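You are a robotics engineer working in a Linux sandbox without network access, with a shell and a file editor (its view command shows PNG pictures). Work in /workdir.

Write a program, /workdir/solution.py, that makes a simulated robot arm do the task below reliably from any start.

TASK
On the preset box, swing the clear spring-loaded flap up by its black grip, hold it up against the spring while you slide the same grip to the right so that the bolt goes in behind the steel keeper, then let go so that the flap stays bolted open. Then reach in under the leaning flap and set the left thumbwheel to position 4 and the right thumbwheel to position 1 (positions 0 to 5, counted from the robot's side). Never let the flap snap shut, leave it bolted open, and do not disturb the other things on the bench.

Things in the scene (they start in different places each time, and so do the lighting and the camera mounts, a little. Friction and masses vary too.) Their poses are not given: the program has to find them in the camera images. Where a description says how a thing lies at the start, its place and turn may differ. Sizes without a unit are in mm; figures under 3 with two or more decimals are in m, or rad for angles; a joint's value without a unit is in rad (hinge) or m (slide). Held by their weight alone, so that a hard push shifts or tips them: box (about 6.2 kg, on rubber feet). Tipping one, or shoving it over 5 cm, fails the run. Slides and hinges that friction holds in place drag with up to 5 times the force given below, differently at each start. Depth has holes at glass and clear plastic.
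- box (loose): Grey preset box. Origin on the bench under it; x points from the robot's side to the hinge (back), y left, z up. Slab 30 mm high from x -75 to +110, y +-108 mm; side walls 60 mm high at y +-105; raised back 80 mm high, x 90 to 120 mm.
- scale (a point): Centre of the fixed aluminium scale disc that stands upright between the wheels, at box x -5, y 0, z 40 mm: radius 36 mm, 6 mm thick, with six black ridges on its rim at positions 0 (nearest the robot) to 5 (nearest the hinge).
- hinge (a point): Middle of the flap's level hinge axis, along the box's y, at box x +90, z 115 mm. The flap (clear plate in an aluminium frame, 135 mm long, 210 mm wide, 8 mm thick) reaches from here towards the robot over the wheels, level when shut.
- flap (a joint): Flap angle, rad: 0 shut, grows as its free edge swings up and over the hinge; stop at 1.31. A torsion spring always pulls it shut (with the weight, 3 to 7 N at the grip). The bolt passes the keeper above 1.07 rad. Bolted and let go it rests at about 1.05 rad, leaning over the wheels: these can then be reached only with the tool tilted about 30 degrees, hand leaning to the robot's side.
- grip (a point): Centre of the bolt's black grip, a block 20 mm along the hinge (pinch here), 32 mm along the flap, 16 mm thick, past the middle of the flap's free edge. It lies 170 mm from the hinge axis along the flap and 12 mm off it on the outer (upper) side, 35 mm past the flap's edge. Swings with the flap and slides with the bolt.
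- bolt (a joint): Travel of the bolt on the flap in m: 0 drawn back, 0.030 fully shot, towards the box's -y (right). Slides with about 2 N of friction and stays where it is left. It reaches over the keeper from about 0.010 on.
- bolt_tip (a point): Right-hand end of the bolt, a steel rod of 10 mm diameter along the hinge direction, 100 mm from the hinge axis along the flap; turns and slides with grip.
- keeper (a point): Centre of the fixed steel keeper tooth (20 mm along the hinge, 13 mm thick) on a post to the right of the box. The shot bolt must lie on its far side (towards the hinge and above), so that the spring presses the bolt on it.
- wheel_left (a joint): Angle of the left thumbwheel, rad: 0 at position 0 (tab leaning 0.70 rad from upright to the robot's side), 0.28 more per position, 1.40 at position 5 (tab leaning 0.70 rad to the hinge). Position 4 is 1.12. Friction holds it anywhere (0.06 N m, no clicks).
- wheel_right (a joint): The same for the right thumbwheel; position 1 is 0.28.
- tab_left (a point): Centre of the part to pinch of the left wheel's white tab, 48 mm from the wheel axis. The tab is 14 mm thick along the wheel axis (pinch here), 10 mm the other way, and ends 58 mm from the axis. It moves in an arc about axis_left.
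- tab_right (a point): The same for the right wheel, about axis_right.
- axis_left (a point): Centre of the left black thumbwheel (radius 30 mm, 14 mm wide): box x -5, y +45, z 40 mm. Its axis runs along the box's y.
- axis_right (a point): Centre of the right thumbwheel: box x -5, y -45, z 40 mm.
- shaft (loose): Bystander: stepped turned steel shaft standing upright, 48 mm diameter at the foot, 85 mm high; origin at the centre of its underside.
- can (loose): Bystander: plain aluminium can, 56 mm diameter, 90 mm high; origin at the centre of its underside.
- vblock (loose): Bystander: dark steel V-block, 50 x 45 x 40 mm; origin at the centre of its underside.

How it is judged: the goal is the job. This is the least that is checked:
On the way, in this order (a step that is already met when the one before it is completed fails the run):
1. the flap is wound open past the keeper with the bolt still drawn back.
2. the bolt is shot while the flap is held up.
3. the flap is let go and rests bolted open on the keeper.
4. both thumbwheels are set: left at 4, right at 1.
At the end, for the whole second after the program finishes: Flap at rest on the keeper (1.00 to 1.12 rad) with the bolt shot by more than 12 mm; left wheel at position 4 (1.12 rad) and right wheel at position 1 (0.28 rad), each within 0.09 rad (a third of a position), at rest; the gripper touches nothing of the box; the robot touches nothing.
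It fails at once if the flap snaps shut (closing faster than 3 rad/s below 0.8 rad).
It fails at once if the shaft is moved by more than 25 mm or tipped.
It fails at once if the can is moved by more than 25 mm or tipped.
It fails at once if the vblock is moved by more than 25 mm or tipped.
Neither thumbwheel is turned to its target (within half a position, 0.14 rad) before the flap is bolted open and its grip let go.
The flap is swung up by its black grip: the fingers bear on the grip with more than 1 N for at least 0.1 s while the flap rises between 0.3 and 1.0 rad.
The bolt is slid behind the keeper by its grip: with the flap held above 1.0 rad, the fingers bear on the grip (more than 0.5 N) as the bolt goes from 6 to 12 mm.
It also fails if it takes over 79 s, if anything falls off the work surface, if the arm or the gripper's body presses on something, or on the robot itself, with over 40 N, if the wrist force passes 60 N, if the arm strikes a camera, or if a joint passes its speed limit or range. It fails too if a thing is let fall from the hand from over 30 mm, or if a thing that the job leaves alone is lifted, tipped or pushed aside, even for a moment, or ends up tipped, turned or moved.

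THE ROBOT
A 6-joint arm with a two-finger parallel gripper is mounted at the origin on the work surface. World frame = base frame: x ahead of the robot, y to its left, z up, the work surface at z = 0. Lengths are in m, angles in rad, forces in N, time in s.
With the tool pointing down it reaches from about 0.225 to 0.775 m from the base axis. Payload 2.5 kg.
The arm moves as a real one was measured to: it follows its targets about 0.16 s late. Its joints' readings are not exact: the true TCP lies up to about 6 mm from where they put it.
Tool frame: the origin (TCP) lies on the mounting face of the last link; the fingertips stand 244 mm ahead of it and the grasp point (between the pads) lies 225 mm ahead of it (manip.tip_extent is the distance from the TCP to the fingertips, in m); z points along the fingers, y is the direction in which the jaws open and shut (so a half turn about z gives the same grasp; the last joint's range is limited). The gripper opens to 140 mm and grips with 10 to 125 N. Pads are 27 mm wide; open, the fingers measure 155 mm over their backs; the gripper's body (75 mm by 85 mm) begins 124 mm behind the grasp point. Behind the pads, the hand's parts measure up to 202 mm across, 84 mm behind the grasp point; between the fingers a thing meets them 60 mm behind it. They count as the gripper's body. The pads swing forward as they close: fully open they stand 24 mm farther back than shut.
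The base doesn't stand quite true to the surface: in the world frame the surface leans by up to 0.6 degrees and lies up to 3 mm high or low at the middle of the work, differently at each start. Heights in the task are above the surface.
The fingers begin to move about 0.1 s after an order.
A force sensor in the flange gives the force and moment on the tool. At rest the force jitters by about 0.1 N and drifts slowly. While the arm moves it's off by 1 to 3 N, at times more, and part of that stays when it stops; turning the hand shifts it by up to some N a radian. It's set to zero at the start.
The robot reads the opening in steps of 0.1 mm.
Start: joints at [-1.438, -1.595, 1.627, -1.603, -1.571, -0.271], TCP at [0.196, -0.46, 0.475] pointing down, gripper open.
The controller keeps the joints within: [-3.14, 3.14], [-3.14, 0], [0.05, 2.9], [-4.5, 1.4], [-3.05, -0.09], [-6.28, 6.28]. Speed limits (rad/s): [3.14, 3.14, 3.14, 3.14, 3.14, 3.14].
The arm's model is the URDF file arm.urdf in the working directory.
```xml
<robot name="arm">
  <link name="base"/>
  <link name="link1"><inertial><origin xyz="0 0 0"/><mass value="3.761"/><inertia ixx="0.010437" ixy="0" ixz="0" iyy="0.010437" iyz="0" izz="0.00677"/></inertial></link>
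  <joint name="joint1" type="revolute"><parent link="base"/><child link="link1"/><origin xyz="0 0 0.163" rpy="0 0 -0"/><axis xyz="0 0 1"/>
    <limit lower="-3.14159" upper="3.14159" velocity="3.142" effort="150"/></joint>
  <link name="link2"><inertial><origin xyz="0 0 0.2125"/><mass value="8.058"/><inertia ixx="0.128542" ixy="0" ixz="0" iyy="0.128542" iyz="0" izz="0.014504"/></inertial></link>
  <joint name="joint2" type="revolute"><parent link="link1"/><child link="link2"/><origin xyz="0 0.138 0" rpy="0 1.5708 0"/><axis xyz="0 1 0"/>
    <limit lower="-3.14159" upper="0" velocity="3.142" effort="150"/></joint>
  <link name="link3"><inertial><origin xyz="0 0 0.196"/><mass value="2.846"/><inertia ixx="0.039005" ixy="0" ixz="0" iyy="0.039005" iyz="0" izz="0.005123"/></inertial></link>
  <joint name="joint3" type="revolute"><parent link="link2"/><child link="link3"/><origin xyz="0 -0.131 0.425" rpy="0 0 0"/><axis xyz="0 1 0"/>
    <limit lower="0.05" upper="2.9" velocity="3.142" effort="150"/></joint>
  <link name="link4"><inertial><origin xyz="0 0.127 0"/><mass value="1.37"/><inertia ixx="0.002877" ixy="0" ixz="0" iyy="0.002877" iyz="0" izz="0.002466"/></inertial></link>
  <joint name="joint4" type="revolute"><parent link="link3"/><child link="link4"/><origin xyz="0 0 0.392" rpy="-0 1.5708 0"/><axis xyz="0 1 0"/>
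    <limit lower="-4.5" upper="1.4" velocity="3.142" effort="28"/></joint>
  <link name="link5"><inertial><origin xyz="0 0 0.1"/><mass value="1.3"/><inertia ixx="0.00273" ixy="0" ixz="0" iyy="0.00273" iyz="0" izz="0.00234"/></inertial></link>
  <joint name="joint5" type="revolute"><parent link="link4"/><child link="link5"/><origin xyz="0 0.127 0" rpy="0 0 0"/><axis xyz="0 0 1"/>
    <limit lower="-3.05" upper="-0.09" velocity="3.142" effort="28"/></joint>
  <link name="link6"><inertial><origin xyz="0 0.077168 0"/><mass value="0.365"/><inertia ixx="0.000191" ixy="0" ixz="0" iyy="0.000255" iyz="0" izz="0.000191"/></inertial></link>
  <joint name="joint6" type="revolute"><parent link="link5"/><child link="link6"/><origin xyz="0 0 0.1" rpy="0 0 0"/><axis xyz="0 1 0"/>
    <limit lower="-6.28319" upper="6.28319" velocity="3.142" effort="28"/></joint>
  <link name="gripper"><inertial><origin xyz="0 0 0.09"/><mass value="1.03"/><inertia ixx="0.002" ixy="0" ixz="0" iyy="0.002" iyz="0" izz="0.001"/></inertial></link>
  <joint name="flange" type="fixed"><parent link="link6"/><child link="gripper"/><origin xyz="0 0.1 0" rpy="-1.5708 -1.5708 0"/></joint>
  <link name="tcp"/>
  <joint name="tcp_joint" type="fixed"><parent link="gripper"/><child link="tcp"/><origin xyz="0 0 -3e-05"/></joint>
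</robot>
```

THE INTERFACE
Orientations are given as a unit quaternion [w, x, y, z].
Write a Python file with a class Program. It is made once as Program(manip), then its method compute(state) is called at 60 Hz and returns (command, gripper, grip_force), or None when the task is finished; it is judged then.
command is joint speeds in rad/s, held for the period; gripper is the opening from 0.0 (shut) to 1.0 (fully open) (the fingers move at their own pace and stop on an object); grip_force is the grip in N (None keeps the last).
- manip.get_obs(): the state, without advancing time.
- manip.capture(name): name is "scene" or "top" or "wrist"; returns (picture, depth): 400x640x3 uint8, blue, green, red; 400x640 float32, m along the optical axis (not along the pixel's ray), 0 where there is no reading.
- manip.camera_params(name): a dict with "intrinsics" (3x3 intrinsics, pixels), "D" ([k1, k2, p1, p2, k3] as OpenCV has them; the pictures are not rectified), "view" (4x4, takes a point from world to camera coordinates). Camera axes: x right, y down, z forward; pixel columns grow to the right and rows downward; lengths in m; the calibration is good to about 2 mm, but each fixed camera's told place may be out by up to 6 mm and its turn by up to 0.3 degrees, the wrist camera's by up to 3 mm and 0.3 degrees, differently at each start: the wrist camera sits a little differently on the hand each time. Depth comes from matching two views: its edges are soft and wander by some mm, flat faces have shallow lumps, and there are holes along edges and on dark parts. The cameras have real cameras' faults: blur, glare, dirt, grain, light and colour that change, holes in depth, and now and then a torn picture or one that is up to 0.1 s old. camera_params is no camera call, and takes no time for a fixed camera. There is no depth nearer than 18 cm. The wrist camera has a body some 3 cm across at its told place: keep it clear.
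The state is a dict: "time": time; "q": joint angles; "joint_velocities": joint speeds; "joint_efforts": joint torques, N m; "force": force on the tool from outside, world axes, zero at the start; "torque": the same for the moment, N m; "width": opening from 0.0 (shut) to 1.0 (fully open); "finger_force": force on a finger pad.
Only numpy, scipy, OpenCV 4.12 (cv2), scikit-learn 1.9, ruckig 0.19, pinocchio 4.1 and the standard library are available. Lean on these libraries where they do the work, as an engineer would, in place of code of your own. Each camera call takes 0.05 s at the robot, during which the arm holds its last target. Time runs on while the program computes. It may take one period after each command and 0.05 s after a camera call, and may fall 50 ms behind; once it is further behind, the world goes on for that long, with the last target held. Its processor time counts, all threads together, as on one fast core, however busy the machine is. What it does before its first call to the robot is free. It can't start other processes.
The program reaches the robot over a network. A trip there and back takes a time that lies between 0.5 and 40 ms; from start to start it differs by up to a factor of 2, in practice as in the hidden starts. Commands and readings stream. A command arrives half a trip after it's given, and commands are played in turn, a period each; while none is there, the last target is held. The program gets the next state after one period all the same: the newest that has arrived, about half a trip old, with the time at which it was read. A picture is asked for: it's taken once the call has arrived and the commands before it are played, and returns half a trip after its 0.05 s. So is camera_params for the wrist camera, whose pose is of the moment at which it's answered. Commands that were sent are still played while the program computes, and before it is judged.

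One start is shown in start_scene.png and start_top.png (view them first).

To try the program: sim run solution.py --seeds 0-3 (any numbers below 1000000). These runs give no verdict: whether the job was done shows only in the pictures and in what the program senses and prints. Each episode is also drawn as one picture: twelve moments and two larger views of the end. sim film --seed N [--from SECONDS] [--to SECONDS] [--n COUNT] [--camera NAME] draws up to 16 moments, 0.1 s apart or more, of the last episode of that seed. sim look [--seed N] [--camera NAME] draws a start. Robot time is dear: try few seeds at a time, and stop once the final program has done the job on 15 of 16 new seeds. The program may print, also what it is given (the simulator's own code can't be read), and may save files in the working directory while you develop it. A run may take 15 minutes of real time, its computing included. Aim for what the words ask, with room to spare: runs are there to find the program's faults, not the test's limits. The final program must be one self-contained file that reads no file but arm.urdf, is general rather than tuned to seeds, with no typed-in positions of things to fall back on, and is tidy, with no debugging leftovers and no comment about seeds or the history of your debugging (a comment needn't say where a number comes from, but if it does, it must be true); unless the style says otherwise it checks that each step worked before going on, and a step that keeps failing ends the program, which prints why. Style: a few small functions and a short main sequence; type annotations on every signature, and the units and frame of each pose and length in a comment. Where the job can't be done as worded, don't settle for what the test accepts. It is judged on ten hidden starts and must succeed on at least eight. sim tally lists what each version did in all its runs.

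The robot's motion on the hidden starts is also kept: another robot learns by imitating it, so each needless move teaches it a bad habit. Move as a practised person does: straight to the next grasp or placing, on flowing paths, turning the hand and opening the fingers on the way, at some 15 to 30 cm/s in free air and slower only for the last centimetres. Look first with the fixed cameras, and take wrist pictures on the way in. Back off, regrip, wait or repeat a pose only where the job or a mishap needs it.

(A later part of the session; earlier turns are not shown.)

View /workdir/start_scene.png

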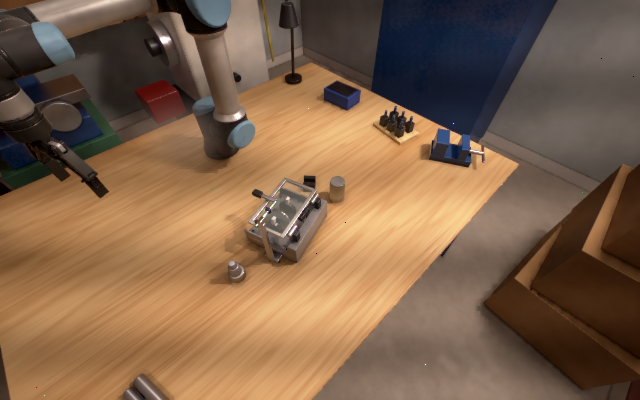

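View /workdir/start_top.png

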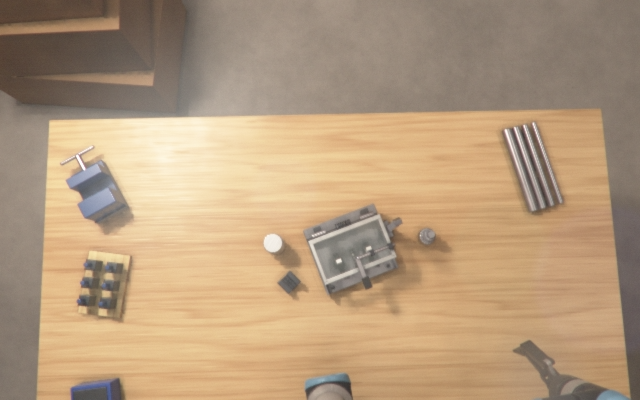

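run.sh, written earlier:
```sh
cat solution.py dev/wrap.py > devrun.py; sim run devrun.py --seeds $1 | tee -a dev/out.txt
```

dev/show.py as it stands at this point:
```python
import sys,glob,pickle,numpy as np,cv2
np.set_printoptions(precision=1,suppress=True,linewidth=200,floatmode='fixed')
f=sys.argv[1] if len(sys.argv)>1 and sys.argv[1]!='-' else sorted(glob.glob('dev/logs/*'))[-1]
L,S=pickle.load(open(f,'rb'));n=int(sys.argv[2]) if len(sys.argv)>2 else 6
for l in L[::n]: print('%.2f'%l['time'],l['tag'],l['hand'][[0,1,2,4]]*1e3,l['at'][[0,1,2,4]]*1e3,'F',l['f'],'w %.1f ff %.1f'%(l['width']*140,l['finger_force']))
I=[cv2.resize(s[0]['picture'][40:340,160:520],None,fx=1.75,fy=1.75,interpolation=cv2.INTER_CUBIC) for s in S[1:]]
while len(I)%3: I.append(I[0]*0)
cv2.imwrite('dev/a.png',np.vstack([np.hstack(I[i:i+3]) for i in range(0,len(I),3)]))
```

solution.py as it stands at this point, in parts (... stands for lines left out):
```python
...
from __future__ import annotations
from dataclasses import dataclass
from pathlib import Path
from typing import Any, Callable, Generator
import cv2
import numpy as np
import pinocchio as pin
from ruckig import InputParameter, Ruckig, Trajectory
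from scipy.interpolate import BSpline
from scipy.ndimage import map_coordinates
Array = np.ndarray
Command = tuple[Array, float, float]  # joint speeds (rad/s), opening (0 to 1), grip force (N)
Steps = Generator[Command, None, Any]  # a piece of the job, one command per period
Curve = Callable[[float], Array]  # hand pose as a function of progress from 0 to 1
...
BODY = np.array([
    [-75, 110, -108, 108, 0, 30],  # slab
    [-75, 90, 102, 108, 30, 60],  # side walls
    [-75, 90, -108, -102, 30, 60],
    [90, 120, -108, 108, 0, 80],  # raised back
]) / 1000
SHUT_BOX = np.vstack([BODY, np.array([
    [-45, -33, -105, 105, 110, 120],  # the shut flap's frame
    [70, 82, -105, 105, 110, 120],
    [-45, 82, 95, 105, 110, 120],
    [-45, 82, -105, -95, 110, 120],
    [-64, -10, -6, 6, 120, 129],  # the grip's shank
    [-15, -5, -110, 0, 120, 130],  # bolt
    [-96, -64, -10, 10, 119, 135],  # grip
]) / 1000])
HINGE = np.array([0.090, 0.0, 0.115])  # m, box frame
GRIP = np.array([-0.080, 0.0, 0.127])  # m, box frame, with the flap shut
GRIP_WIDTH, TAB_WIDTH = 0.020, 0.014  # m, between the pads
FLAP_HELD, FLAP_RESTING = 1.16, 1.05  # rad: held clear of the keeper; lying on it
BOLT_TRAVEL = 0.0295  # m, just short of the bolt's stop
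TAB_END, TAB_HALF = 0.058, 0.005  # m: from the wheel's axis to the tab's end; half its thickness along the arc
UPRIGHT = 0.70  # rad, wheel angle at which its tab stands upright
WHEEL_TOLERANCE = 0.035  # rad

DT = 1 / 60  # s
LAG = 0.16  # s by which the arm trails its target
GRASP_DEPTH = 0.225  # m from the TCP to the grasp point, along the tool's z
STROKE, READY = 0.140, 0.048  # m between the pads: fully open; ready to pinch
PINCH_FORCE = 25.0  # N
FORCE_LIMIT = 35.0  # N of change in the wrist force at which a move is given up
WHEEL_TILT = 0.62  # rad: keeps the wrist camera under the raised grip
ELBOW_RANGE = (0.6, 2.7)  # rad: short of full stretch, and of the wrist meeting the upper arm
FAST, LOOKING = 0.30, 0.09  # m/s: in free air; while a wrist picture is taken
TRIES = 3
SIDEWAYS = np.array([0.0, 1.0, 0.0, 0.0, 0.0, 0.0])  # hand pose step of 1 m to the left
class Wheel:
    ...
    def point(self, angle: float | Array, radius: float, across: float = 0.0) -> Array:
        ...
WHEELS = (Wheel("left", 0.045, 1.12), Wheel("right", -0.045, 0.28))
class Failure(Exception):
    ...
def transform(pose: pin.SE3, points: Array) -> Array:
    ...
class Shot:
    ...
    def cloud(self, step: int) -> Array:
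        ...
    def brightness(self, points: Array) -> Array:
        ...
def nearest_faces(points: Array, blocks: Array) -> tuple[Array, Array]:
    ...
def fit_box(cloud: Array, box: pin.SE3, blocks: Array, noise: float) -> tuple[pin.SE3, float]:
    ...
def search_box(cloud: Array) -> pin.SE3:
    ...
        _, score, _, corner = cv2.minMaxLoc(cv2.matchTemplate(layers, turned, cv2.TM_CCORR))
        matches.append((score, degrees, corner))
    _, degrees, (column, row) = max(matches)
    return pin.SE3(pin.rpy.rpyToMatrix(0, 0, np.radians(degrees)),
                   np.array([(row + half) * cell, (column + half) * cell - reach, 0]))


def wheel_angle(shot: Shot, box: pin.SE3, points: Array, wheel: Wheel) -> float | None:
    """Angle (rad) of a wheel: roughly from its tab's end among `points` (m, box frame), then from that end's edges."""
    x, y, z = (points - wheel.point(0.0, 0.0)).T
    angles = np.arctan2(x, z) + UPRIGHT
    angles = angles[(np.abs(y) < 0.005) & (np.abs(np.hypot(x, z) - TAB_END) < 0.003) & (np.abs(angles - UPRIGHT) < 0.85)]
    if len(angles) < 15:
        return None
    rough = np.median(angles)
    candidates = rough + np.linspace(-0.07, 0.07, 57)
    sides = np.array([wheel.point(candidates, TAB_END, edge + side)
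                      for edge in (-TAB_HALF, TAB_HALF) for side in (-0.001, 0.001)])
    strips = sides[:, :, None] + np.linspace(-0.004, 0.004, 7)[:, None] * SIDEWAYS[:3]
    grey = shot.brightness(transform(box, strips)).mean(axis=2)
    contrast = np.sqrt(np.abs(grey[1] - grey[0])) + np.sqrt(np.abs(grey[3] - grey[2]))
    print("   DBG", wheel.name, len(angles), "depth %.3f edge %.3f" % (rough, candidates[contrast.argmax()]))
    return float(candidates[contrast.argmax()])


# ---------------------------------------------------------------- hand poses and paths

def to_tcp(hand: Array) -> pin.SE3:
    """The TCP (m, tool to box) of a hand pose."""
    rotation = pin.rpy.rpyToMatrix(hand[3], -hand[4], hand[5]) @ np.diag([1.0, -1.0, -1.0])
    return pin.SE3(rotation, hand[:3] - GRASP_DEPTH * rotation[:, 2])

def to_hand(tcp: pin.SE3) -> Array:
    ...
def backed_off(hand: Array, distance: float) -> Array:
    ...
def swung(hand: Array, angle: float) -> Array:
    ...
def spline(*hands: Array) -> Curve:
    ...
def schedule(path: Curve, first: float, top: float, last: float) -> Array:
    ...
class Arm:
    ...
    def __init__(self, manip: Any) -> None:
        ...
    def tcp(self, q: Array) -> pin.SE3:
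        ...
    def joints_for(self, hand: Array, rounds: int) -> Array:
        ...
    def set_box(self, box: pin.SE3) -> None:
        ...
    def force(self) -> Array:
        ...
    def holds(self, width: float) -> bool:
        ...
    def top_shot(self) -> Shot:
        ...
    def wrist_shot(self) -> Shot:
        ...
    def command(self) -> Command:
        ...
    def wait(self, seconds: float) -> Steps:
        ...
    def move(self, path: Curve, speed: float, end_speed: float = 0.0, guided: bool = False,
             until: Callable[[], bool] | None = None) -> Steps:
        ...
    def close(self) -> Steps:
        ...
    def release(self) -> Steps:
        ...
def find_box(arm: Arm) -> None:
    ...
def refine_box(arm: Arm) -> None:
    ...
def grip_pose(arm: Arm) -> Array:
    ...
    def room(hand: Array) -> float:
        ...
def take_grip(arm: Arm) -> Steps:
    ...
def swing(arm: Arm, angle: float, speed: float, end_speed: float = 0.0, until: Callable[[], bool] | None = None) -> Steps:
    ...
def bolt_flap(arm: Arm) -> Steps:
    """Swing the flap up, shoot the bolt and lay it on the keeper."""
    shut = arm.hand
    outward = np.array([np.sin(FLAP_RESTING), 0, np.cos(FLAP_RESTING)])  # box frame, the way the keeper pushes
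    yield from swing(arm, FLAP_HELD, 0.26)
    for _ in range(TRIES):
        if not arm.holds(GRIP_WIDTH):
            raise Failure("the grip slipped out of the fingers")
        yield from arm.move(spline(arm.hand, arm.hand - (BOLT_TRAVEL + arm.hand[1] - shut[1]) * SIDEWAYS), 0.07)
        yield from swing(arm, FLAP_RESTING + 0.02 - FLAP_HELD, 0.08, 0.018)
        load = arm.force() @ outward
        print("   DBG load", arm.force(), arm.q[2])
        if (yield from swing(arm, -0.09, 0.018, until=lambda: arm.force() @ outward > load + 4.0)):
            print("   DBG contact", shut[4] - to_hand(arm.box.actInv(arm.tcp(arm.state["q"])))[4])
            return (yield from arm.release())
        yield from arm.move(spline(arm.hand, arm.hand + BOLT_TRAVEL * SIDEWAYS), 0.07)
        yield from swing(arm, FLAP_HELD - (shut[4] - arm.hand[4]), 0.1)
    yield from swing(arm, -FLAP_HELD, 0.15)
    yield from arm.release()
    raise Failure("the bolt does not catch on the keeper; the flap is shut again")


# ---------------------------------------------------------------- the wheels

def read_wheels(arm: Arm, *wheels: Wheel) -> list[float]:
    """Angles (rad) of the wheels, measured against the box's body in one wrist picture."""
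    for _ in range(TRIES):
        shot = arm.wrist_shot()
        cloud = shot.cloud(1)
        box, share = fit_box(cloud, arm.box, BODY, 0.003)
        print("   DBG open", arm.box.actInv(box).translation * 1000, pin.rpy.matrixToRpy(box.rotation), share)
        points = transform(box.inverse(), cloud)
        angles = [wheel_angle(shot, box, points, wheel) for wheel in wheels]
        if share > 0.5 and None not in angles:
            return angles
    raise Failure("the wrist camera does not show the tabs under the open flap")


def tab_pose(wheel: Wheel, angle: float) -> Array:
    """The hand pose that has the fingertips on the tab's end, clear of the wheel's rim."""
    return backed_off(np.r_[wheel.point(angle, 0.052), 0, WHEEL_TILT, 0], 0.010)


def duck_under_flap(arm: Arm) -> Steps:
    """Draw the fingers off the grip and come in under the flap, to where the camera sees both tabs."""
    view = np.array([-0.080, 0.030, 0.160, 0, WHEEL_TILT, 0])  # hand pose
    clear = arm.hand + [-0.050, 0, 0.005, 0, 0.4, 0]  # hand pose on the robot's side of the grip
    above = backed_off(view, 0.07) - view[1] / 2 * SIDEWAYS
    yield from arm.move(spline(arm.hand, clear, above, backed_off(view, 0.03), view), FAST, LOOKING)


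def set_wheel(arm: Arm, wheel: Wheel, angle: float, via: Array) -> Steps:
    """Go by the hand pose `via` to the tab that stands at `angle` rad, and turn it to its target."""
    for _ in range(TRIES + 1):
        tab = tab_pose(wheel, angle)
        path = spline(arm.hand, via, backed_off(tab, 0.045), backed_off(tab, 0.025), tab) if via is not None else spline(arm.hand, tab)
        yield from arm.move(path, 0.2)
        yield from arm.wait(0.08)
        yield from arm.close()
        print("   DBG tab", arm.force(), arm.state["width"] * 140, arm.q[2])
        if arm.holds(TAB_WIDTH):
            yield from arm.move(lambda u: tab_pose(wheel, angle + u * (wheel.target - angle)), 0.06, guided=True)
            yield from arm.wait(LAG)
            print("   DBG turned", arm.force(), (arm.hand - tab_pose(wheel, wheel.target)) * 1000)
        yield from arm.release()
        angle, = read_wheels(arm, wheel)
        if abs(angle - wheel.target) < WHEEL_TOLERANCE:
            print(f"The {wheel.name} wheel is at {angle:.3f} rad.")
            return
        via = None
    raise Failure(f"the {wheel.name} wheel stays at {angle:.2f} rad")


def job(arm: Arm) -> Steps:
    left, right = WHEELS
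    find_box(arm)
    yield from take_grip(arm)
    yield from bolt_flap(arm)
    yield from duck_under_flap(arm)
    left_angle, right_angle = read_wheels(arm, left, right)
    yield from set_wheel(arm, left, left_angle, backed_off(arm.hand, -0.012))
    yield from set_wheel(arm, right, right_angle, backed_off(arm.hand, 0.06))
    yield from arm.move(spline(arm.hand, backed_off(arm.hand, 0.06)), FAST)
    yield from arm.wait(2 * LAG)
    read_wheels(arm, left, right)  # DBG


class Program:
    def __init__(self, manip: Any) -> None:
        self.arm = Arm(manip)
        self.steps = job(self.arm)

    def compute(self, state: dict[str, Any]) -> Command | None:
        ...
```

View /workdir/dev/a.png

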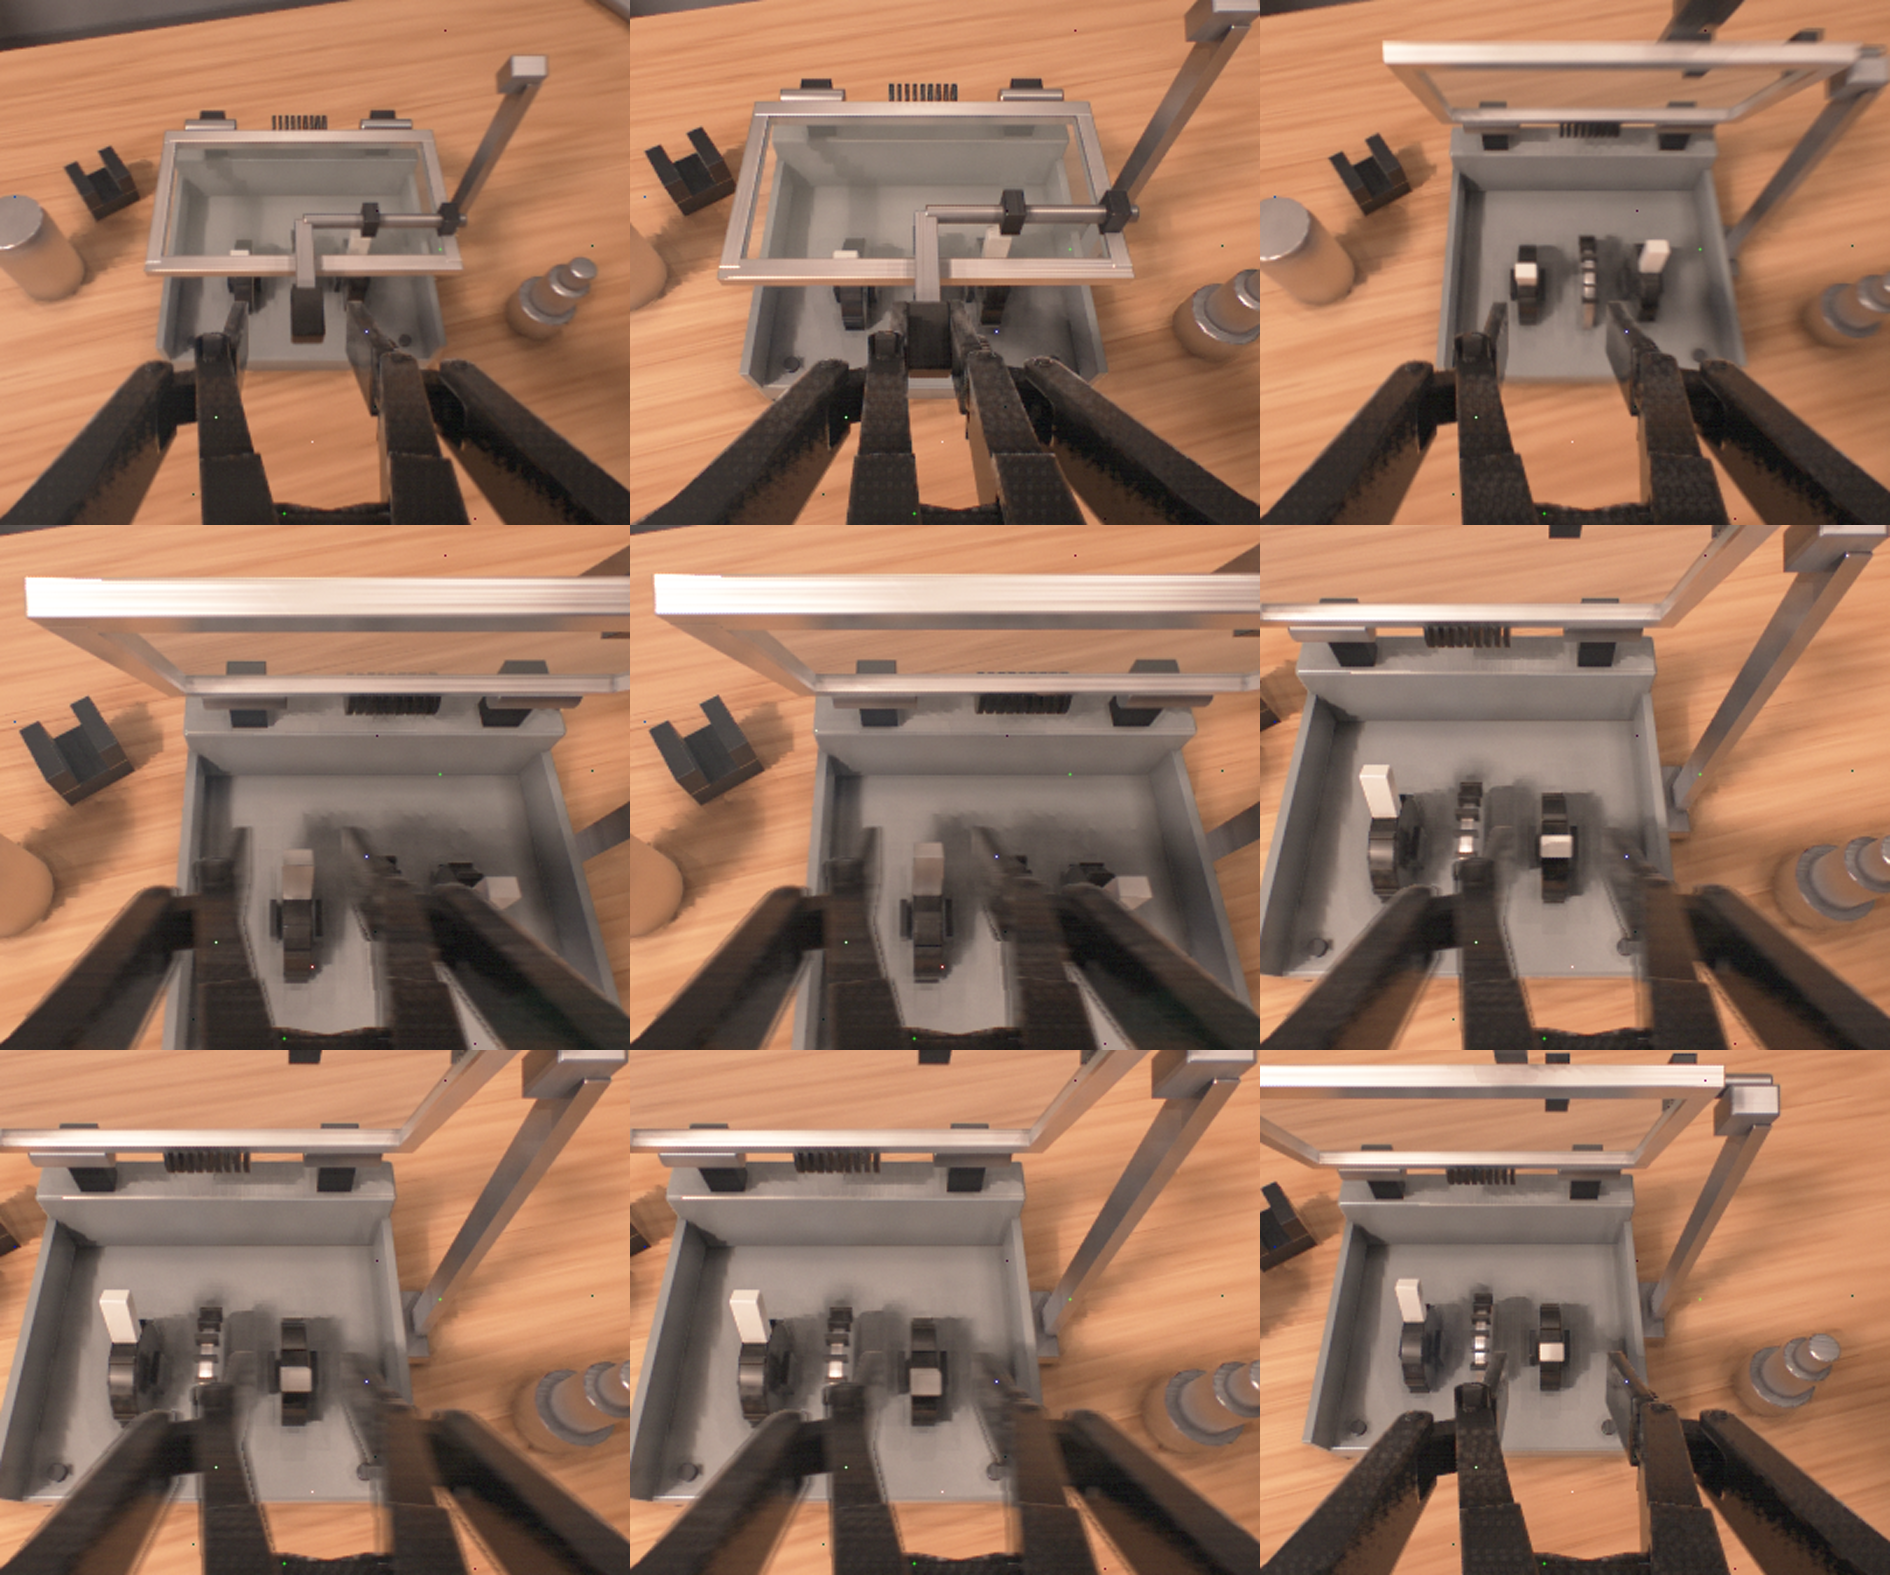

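```bash
cd /workdir; cat > dev/lag.py <<'E'
import sys;sys.path.insert(0,'.')
import glob,pickle,numpy as np
from scipy.optimize import least_squares
from scipy.signal import lfilter
L,S=pickle.load(open(sorted(glob.glob('dev/logs/*'))[-1],'rb'))
t=np.array([l['time'] for l in L]);q=np.array([l['q'] for l in L]);qc=np.array([l['qc'] for l in L])
T=np.arange(0,t[-1],.002)
for lo,hi in((.3,2.8),(7.7,8.9)):
  for j in range(6):
    c=np.interp(T,t+1/60,qc[:,j]);k=(t>lo)&(t<hi)
    def r(p):
        a=np.exp(-.002/p[1]);y=lfilter([1-a],[1,-a],c-c[0])+c[0];return np.interp(t[k]-p[0],T,y)-q[k,j]
    s=least_squares(r,[.08,.08],bounds=([0,.001],[.3,.3]));print(j,s.x.round(4),s.x.sum().round(4),np.abs(s.fun).max().round(5))
E
python dev/lag.py
cat > dev/clear.py <<'E'
import sys;sys.path.insert(0,'.')
import glob,pickle
from solution import *
np.set_printoptions(precision=1,suppress=True)
def clearance(f):
    L,S=pickle.load(open(f,'rb'));out={}
    R=pin.rpy.rpyToMatrix(0,1.05,0);F=pin.SE3(R,HINGE-R@HINGE)
    plate=np.array([[-45,90,-105,105,110,120]])/1e3;bolt=SHUT_BOX[-3:]+[0,0,-.029,-.029,0,0]
    post=np.array([[20,60,-145,-115,0,215]])/1e3
    disc=np.array([[-44,34,-5,5,30,79]])/1e3
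    for l in L:
        if l['tag'].split('/')[0] in('take_grip','bolt_flap'):continue
        T=to_tcp(l['at']);w=l['width']*.07
        cam=transform(T,np.array([[.0704,-.0077,.0208]]))
        pad=np.array([[x,s*(w+y),z] for x in(-.0135,0,.0135) for s in(1,-1) for y in(0,.008) for z in np.linspace(.18,.244,9)])
        link=np.array([[x,s*y,z] for x in(-.019,.019) for s in(1,-1) for y in(w*.8,.04,.065) for z in np.linspace(.1,.175,6)]+[[x,0,.165] for x in(-.019,.019)])
        body=np.array([[x,y,z] for x in(-.04,.04) for y in(-.043,0,.043) for z in np.linspace(-.05,.101,9)])
        for n,P in(('cam',cam),('pad',transform(T,pad)),('link',transform(T,link)),('body',transform(T,body))):
            for m,B,X in(('plate',plate,F),('bolt',bolt,F),('post',post,None),('box',BODY,None),('disc',disc,None)):
                d=nearest_faces(P if X is None else transform(X.inverse(),P),B)[0].min()*1e3
                if d<out.get((n,m),(1e9,))[0]:out[n,m]=(d,l['time'])
    return ' '.join('%s-%s %.0f@%.1f'%(*k,*v) for k,v in out.items() if v[0]<45)+' elbow %.2f..%.2f'%(min(l['q'][2] for l in L),max(l['q'][2] for l in L))
if __name__=='__main__':
    for f in sorted(glob.glob('dev/logs/*'))[-int(sys.argv[1]):]:print(clearance(f))
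E
python dev/clear.py 1
cat > dev/tabs.py <<'E'
import sys;sys.path.insert(0,'.')
import glob,pickle
from solution import *
I=[]
L,S=pickle.load(open(sorted(glob.glob('dev/logs/*'))[-1],'rb'))
for d,st,B in S[3:]:
    sh=Shot(d['picture'],d['depth'],d['intrinsics'],pin.SE3(d['camera']));c=sh.cloud(1);b,s=fit_box(c,pin.SE3(B),BODY,.003)
    for w in WHEELS:
        a=wheel_angle(sh,b,transform(b.inverse(),c),w)
        if a is None: continue
        def pr(P):
            Q=transform(sh.camera.inverse()*b,P)@sh.intrinsics.T;return Q[...,:2]/Q[...,2:]
        u,v=pr(w.point(a,.045)).astype(int);im=cv2.resize(sh.picture[v-25:v+25,u-20:u+20],None,fx=8,fy=8,interpolation=cv2.INTER_CUBIC)
        im=(255*(im/im.max())**.7).astype('u1')
        for r,e in((.058,.005),(.058,-.005),(.0296,-.005)):
            for y in(-.007,.007):
                p=(pr(w.point(a,r,e)+[0,y,0])-[u-20,v-25]+.5)*8;cv2.circle(im,tuple(p.astype(int)),2,(0,255,0),-1)
        cv2.putText(im,'%.3f'%a,(5,20),0,.7,(0,255,255),2);I.append(im)
while len(I)%6:I.append(I[0]*0)
cv2.imwrite('dev/a.png',np.vstack([np.hstack(I[i:i+6]) for i in range(0,len(I),6)]))
E
python dev/tabs.py >/dev/null
```

View /workdir/dev/a.png

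```text
0 [0.071  0.0883] 0.1593 0.00087
1 [0.0723 0.087 ] 0.1594 0.00078
2 [0.0696 0.0897] 0.1593 0.0004
3 [0.0666 0.0928] 0.1595 0.00078
4 [0.067  0.0928] 0.1598 0.00035
5 [0.0672 0.0924] 0.1595 0.00048
0 [0.067  0.0928] 0.1598 0.00028
1 [0.0718 0.0877] 0.1595 0.00134
2 [0.0691 0.0904] 0.1595 0.00103
3 [0.0655 0.0939] 0.1594 0.0007
4 [0.0663 0.0944] 0.1607 0.00032
5 [0.0647 0.096 ] 0.1606 0.00022
pad-plate 16@7.7 pad-bolt 11@8.2 pad-post 39@14.4 pad-box 28@13.0 pad-disc 7@13.3 link-bolt 31@8.1 link-post 41@14.5 elbow 0.89..2.67
```

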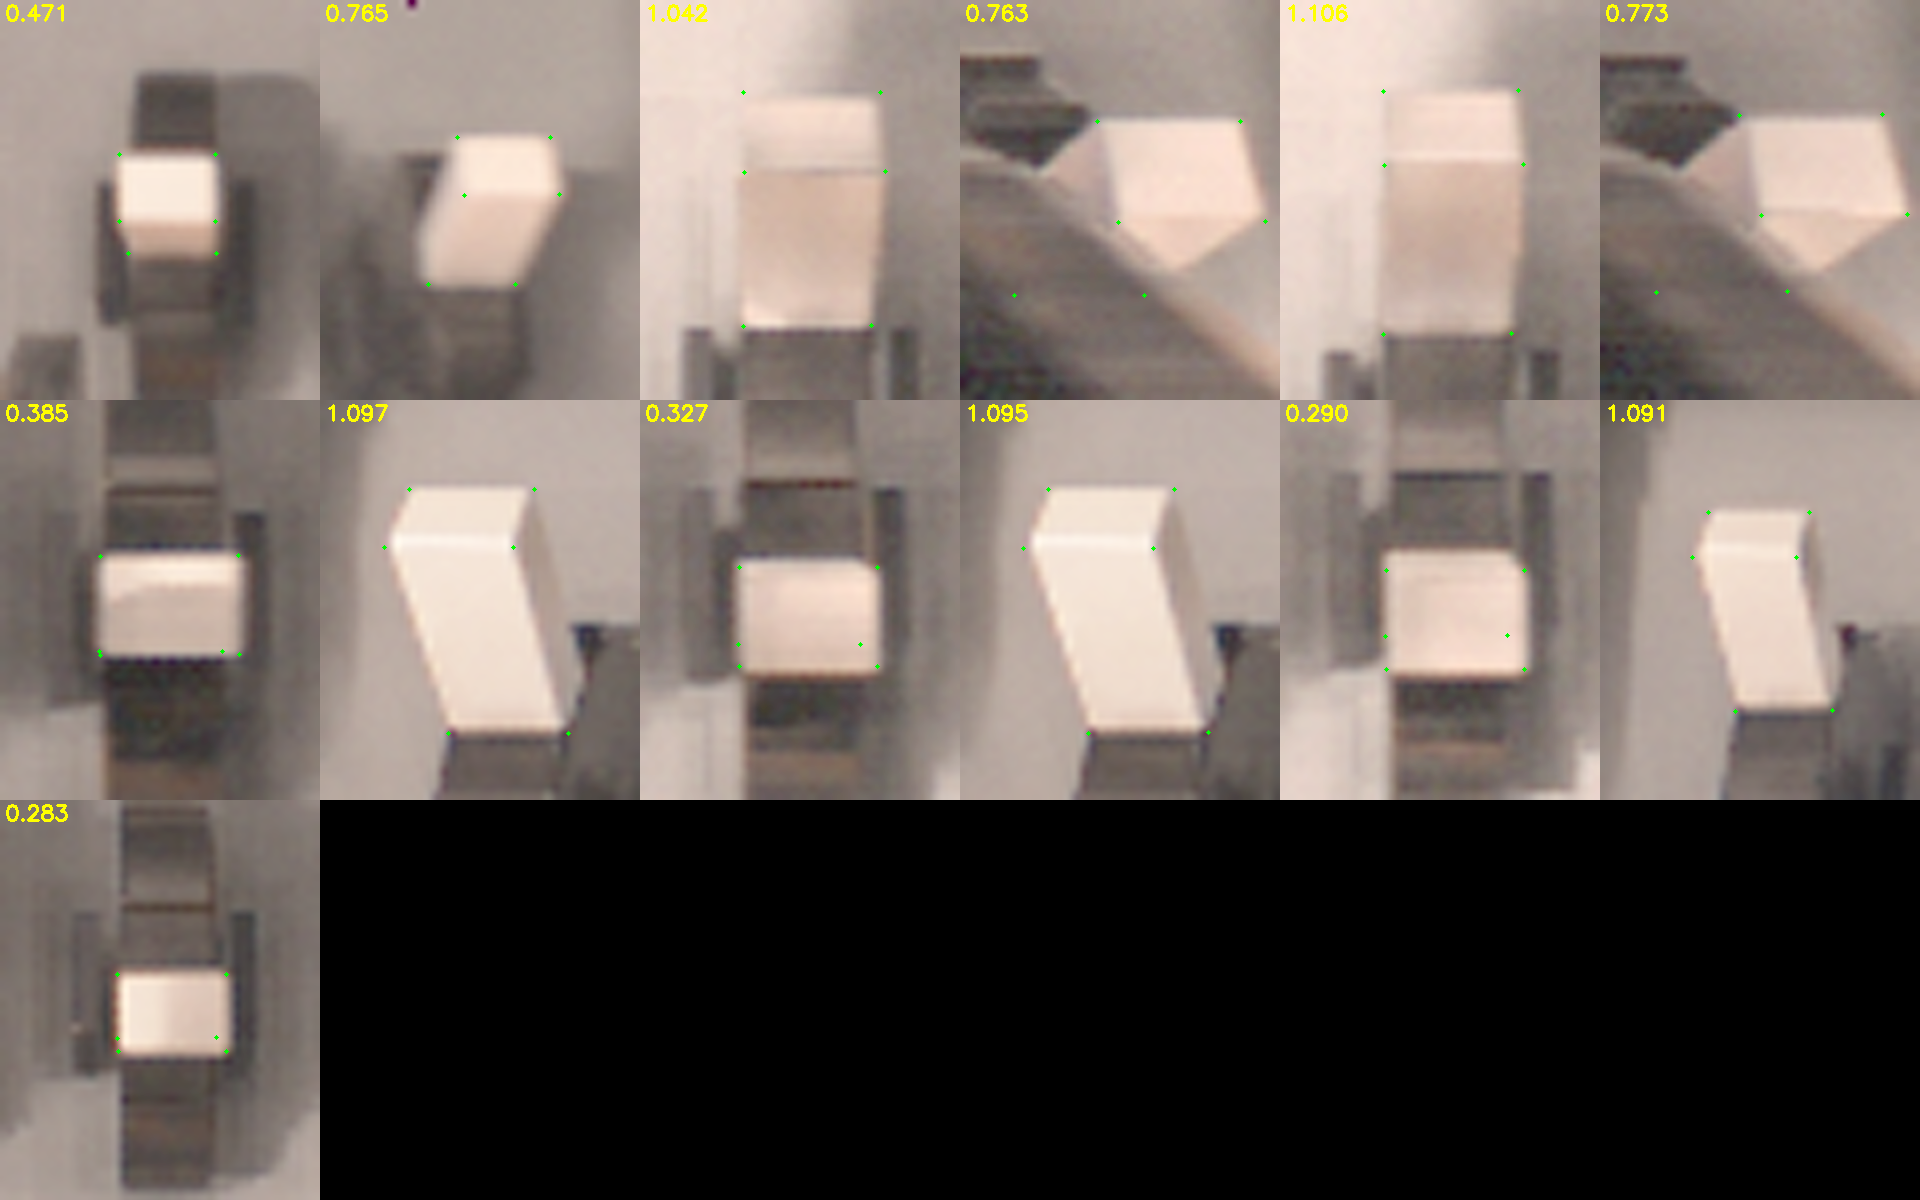

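```bash
cd /workdir; python - <<'E'
s=open('solution.py').read()
i=s.index("def wheel_angle(");j=s.index("# ---------------------------------------------------------------- hand poses")
s=s[:i]+'''def tab_in_depth(points: Array, wheel: Wheel) -> float | None:
    """Rough angle (rad) of a wheel from its tab's end among `points` (m, box frame), if that shows."""
    x, y, z = (points - wheel.point(0.0, 0.0)).T
    angles = np.arctan2(x, z)
    on_end = (np.abs(y) < 0.005) & (np.abs(np.hypot(x, z) - TAB_END) < 0.003) & (np.abs(angles) < 0.85)
    return float(np.median(angles[on_end]) + UPRIGHT) if on_end.sum() >= 12 else None


def tab_in_picture(shot: Shot, box: pin.SE3, wheel: Wheel, guess: float, span: float) -> float:
    """The wheel angle (rad) within `span` of `guess` that puts the tab's cross edges on the picture's."""
    angles = guess + np.arange(-span, span, 0.002)
    eye = box.actInv(shot.camera.translation)  # m, box frame
    strip = np.linspace(-0.004, 0.002, 7)[:, None, None] * SIDEWAYS[:3]
    score = np.zeros(len(angles))
    for radius in (TAB_END, WHEEL_RADIUS):
        for across in (-TAB_HALF, TAB_HALF):
            edge = wheel.point(angles, radius, across)
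            facing = np.sum((edge - wheel.point(angles, radius)) * (eye - edge), axis=1) > 0
            near, far = (shot.brightness(transform(box, wheel.point(angles, radius, across + side) + strip)).mean(axis=0)
                         for side in (-0.001, 0.001))
            score += np.sqrt(np.abs(far - near)) * (1.0 if radius == TAB_END else 0.5 * facing)
    return float(angles[score.argmax()])


'''+s[j:]
s=s.replace("UPRIGHT = 0.70","WHEEL_RADIUS = 0.030  # m\nUPRIGHT = 0.70")
s=s.replace("yield from swing(arm, FLAP_HELD, 0.26)","yield from swing(arm, FLAP_HELD, 0.19)")
i=s.index("def read_wheels(");j=s.index("def tab_pose(")
s=s[:i]+'''def look_inside(arm: Arm) -> tuple[Shot, pin.SE3, Array]:
    """A wrist picture of the open box, the box's pose in it (m, box to world) and its depth (m, box frame)."""
    for _ in range(TRIES):
        shot = arm.wrist_shot()
        cloud = shot.cloud(1)
        box, share = fit_box(cloud, arm.box, BODY, 0.003)
        print("   DBG open", arm.box.actInv(box).translation * 1000, pin.rpy.matrixToRpy(box.rotation), share)
        if share > 0.5:
            return shot, box, transform(box.inverse(), cloud)
    raise Failure("the wrist camera does not show the box open")


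def read_wheels(arm: Arm) -> list[float]:
    """Both wheels' angles (rad)."""
    for _ in range(TRIES):
        shot, box, points = look_inside(arm)
        guesses = [tab_in_depth(points, wheel) for wheel in WHEELS]
        if None not in guesses:
            print("   DBG wheels", np.array(guesses), np.array([tab_in_picture(shot, box, wheel, guess, 0.08) for wheel, guess in zip(WHEELS, guesses)]))
            return [tab_in_picture(shot, box, wheel, guess, 0.08) for wheel, guess in zip(WHEELS, guesses)]
    raise Failure("the wrist camera does not show both tabs")


'''+s[j:]
i=s.index("def set_wheel(");j=s.index("class Program")
s=s[:i]+'''def set_wheel(arm: Arm, wheel: Wheel, angle: float, via: Array) -> Steps:
    """Go by the hand pose `via` to the tab that stands at `angle` rad, and turn it to its target."""
    tab = tab_pose(wheel, angle)
    yield from arm.move(spline(arm.hand, via, backed_off(tab, 0.045), backed_off(tab, 0.025), tab), 0.2)
    yield from arm.wait(0.08)
    yield from arm.close()
    print("   DBG tab", arm.force(), arm.state["width"] * 140, arm.q[2])
    for _ in range(TRIES):
        if not arm.holds(TAB_WIDTH):
            break
        offset, turn = arm.hand - tab_pose(wheel, angle), wheel.target - angle
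        yield from arm.move(lambda u: tab_pose(wheel, angle + u * turn) + offset, 0.06, guided=True)
        yield from arm.wait(LAG + 0.05)
        shot, box, points = look_inside(arm)
        angle = tab_in_picture(shot, box, wheel, wheel.target - 0.05 * np.sign(turn), 0.14)
        print("   DBG turned %.3f -> %.3f" % (turn, angle), tab_in_depth(points, wheel), arm.force())
        if abs(angle - wheel.target) < 0.025:
            break
    yield from arm.release()


def job(arm: Arm) -> Steps:
    left, right = WHEELS
    find_box(arm)
    yield from take_grip(arm)
    yield from bolt_flap(arm)
    yield from duck_under_flap(arm)
    left_angle, right_angle = read_wheels(arm)
    yield from set_wheel(arm, left, left_angle, backed_off(arm.hand, -0.012))
    yield from set_wheel(arm, right, right_angle, backed_off(arm.hand, 0.07))
    yield from arm.move(spline(arm.hand, backed_off(arm.hand, 0.06)), FAST)
    yield from arm.wait(2 * LAG)
    read_wheels(arm)  # DBG


'''+s[j:]
open('solution.py','w').write(s)
s=open('dev/tabs.py').read()
s=s.replace("a=wheel_angle(sh,b,transform(b.inverse(),c),w)","g=tab_in_depth(transform(b.inverse(),c),w)\n        held=st['finger_force']>3\n        if held and abs(transform(b.inverse(),sh.camera.translation)[1]-w.y)>.03: continue\n        a=tab_in_picture(sh,b,w,w.target-.05*np.sign(w.y),.14) if held else None if g is None else tab_in_picture(sh,b,w,g,.08)")
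s=s.replace("L,S=pickle.load(open(sorted(glob.glob('dev/logs/*'))[-1],'rb'))\nfor d,st,B in S[3:]:","S=[s for f in sorted(glob.glob('dev/logs/*'))[-int(sys.argv[1]):] for s in pickle.load(open(f,'rb'))[1][3:]]\nfor d,st,B in S:")
s=s.replace("fx=8,fy=8","fx=6,fy=6").replace("+.5)*8","+.5)*6").replace("%6:","%8:").replace("I[i:i+6]","I[i:i+8]").replace("len(I),6)","len(I),8)")
open('dev/tabs.py','w').write(s)
E
sh dev/run.sh 1-3; python dev/tabs.py 3; python dev/clear.py 3
```

View /workdir/dev/a.png

```text
seed 1: ran (19.26 s, 0.25 s of it while the program computed)
  peaks (forces smoothed over 0.04 s; joint_speed as a share of its limit): {'wrist_N': 17.99, 'joint_speed': 0.47}
  printed:
       DBG top [ 0.546  0.052 -0.003] [0.002 0.001 0.579] 0.694
       DBG wrist [-3.934 -7.192  1.914] [0.005 0.001 0.57 ] 0.8493333333333334
       DBG wrist [-0.63   0.558  0.045] [0.005 0.001 0.57 ] 0.8506666666666667
       DBG grip [-79.463  -0.537 126.897  -0.029 820.726  -0.21 ] [ -0.032 -14.063  -1.21 ] 18.9 2.5296595310584356
       DBG load [-2.939  3.087 -1.57 ] 1.1050166996389468
       DBG contact 1.0537636788053026
       DBG open [-1.512 -0.042 -1.91 ] [0.003 0.003 0.573] 0.8753333333333333
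       DBG wheels [0.199 0.713] [0.205 0.739]
       DBG tab [  1.905 -13.685  -3.474] 12.18 2.474844561380783
       DBG open [-2.496 -1.054 -2.044] [0.002 0.001 0.572] 0.9286666666666666
       DBG turned 0.915 -> 1.016 None [-7.304 -4.533 10.066]
       DBG open [-2.494 -1.04  -1.851] [0.002 0.001 0.572] 0.9186666666666666
       DBG turned 0.104 -> 1.110 1.1186624007172075 [-7.599 -3.796  8.831]
       DBG tab [  2.96  -13.434  -4.136] 12.18 2.271591247871962
       DBG open [-2.779 -0.857 -0.964] [0.005 0.004 0.571] 0.884
       DBG turned -0.459 -> 0.368 0.4031053735356706 [ 8.551 -3.829  6.421]
       DBG open [-2.769 -0.959 -0.97 ] [0.004 0.003 0.572] 0.874
       DBG turned -0.088 -> 0.316 0.33403174890587295 [ 8.596 -3.04   4.614]
       DBG open [-2.662 -0.917 -0.941] [0.005 0.003 0.57 ] 0.8586666666666667
       DBG turned -0.036 -> 0.260 0.30142228488188316 [ 8.74  -3.752  4.201]
       DBG open [-2.355 -0.555 -0.609] [0.004 0.003 0.572] 0.846
       DBG wheels [1.072 0.266] [1.112 0.272]
    LOG /workdir/dev/logs/1799218366244480755.pkl
seed 2: ran (18.59 s, 0.19 s of it while the program computed)
  peaks (forces smoothed over 0.04 s; joint_speed as a share of its limit): {'wrist_N': 31.14, 'joint_speed': 0.56}
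  printed:
       DBG top [ 0.585 -0.003  0.003] [-0.005  0.001 -0.568] 0.7433333333333333
       DBG wrist [-6.07  -7.592 -8.237] [-0.001  0.001 -0.536] 0.8773333333333333
       DBG wrist [-0.306  0.258  0.177] [-0.002  0.001 -0.531] 0.864
       DBG grip [-79.691   0.101 126.826   0.845 939.968  -5.983] [-3.759 -0.508  1.954] 19.005 2.5399606436727455
       DBG load [-2.274  3.729 -4.908] 1.239633327398279
       DBG contact 1.0582575667754615
       DBG open [-1.827  0.671 -1.353] [-0.001  0.003 -0.528] 0.8546666666666667
       DBG wheels [0.559 0.794] [0.577 0.826]
       DBG tab [-1.095  6.051  1.461] 12.285 2.2153713279677256
       DBG open [-1.896  1.13  -0.085] [-0.002  0.002 -0.527] 0.9053333333333333
       DBG turned 0.543 -> 1.072 1.0555398227672406 [-8.394  3.935  9.461]
       DBG open [-1.814  1.07  -0.047] [-0.001  0.002 -0.528] 0.916
       DBG turned 0.048 -> 1.120 1.1023587931295795 [-8.212  3.581  8.59 ]
       DBG tab [-1.2    9.91   2.078] 12.285 2.350266679954344
       DBG open [-2.722  1.635 -1.52 ] [ 0.     0.003 -0.527] 0.8813333333333333
       DBG turned -0.546 -> 0.414 0.4209743462618526 [9.321 4.126 4.26 ]
       DBG open [-2.481  1.627 -1.394] [ 0.     0.003 -0.528] 0.8613333333333333
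       DBG turned -0.134 -> 0.302 0.3066208322359415 [10.773  4.057  2.247]
       DBG open [-2.525  1.288 -1.725] [-0.001  0.003 -0.528] 0.846
       DBG wheels [1.067 0.277] [1.103 0.291]
    LOG /workdir/dev/logs/1799218364072221091.pkl
seed 3: ran (18.82 s, 0.26 s of it while the program computed)
  peaks (forces smoothed over 0.04 s; joint_speed as a share of its limit): {'wrist_N': 13.83, 'joint_speed': 0.51}
  printed:
       DBG top [0.529 0.013 0.002] [-0.001  0.002  0.277] 0.6533333333333333
       DBG wrist [ 0.679  6.368 -8.873] [ 0.004 -0.004  0.288] 0.826
       DBG wrist [-1.79   0.045  0.979] [ 0.004 -0.005  0.286] 0.862
       DBG grip [-78.114  -0.152 126.08   -0.885 699.239   3.034] [-4.709  1.028  2.305] 19.005 2.6272564055122385
       DBG load [-5.119  2.514 -3.361] 1.0587062747900609
       DBG contact 1.0524128060750906
       DBG open [-0.061 -0.158 -1.707] [ 0.002 -0.001  0.288] 0.8553333333333333
       DBG wheels [0.519 0.994] [0.543 1.026]
       DBG tab [-4.523 -3.173  3.081] 12.285 2.5416126766698057
       DBG open [-1.769 -1.784 -0.177] [ 0.002 -0.001  0.289] 0.9146666666666666
       DBG turned 0.577 -> 1.068 1.0584078247979711 [-7.204 -3.417  8.125]
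       DBG open [-1.723 -1.743 -0.139] [ 0.002 -0.001  0.288] 0.9306666666666666
       DBG turned 0.052 -> 1.120 1.103873245461254 [-6.975 -3.134  7.312]
       DBG tab [-2.92  -1.427  2.505] 12.285 2.407076177326431
       DBG open [-1.361 -0.005  0.201] [ 0.003 -0.001  0.288] 0.882
       DBG turned -0.746 -> 0.422 0.43493136674962324 [8.915 0.477 5.692]
       DBG open [-1.382  0.008  0.343] [ 0.003 -0.001  0.287] 0.8833333333333333
       DBG turned -0.142 -> 0.304 0.31893588783603016 [ 9.346 -0.717  3.319]
       DBG open [-0.468  0.086 -0.005] [ 0.002 -0.002  0.288] 0.8566666666666667
       DBG wheels [1.066 0.277] [1.11  0.283]
    LOG /workdir/dev/logs/1799218363693472590.pkl
seed 1 drawn, picture: /workdir/pics/film_13_1.png
seed 2 drawn, picture: /workdir/pics/film_13_2.png
seed 3 drawn, picture: /workdir/pics/film_13_3.png
3 run
pad-plate 13@8.2 pad-bolt 12@8.7 pad-post 38@14.0 pad-box 26@16.4 pad-disc 7@12.9 link-bolt 28@8.7 link-post 28@14.3 elbow 0.87..2.63
pad-plate 14@8.5 pad-bolt 12@8.8 pad-post 38@14.0 pad-box 27@12.6 pad-disc 7@16.2 link-bolt 34@8.8 link-post 38@14.1 elbow 1.03..2.54
pad-plate 12@8.2 pad-bolt 13@8.7 pad-post 39@14.3 pad-box 25@16.8 pad-disc 6@13.2 link-bolt 31@8.6 link-post 43@14.4 body-plate 44@12.7 elbow 0.93..2.53
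```

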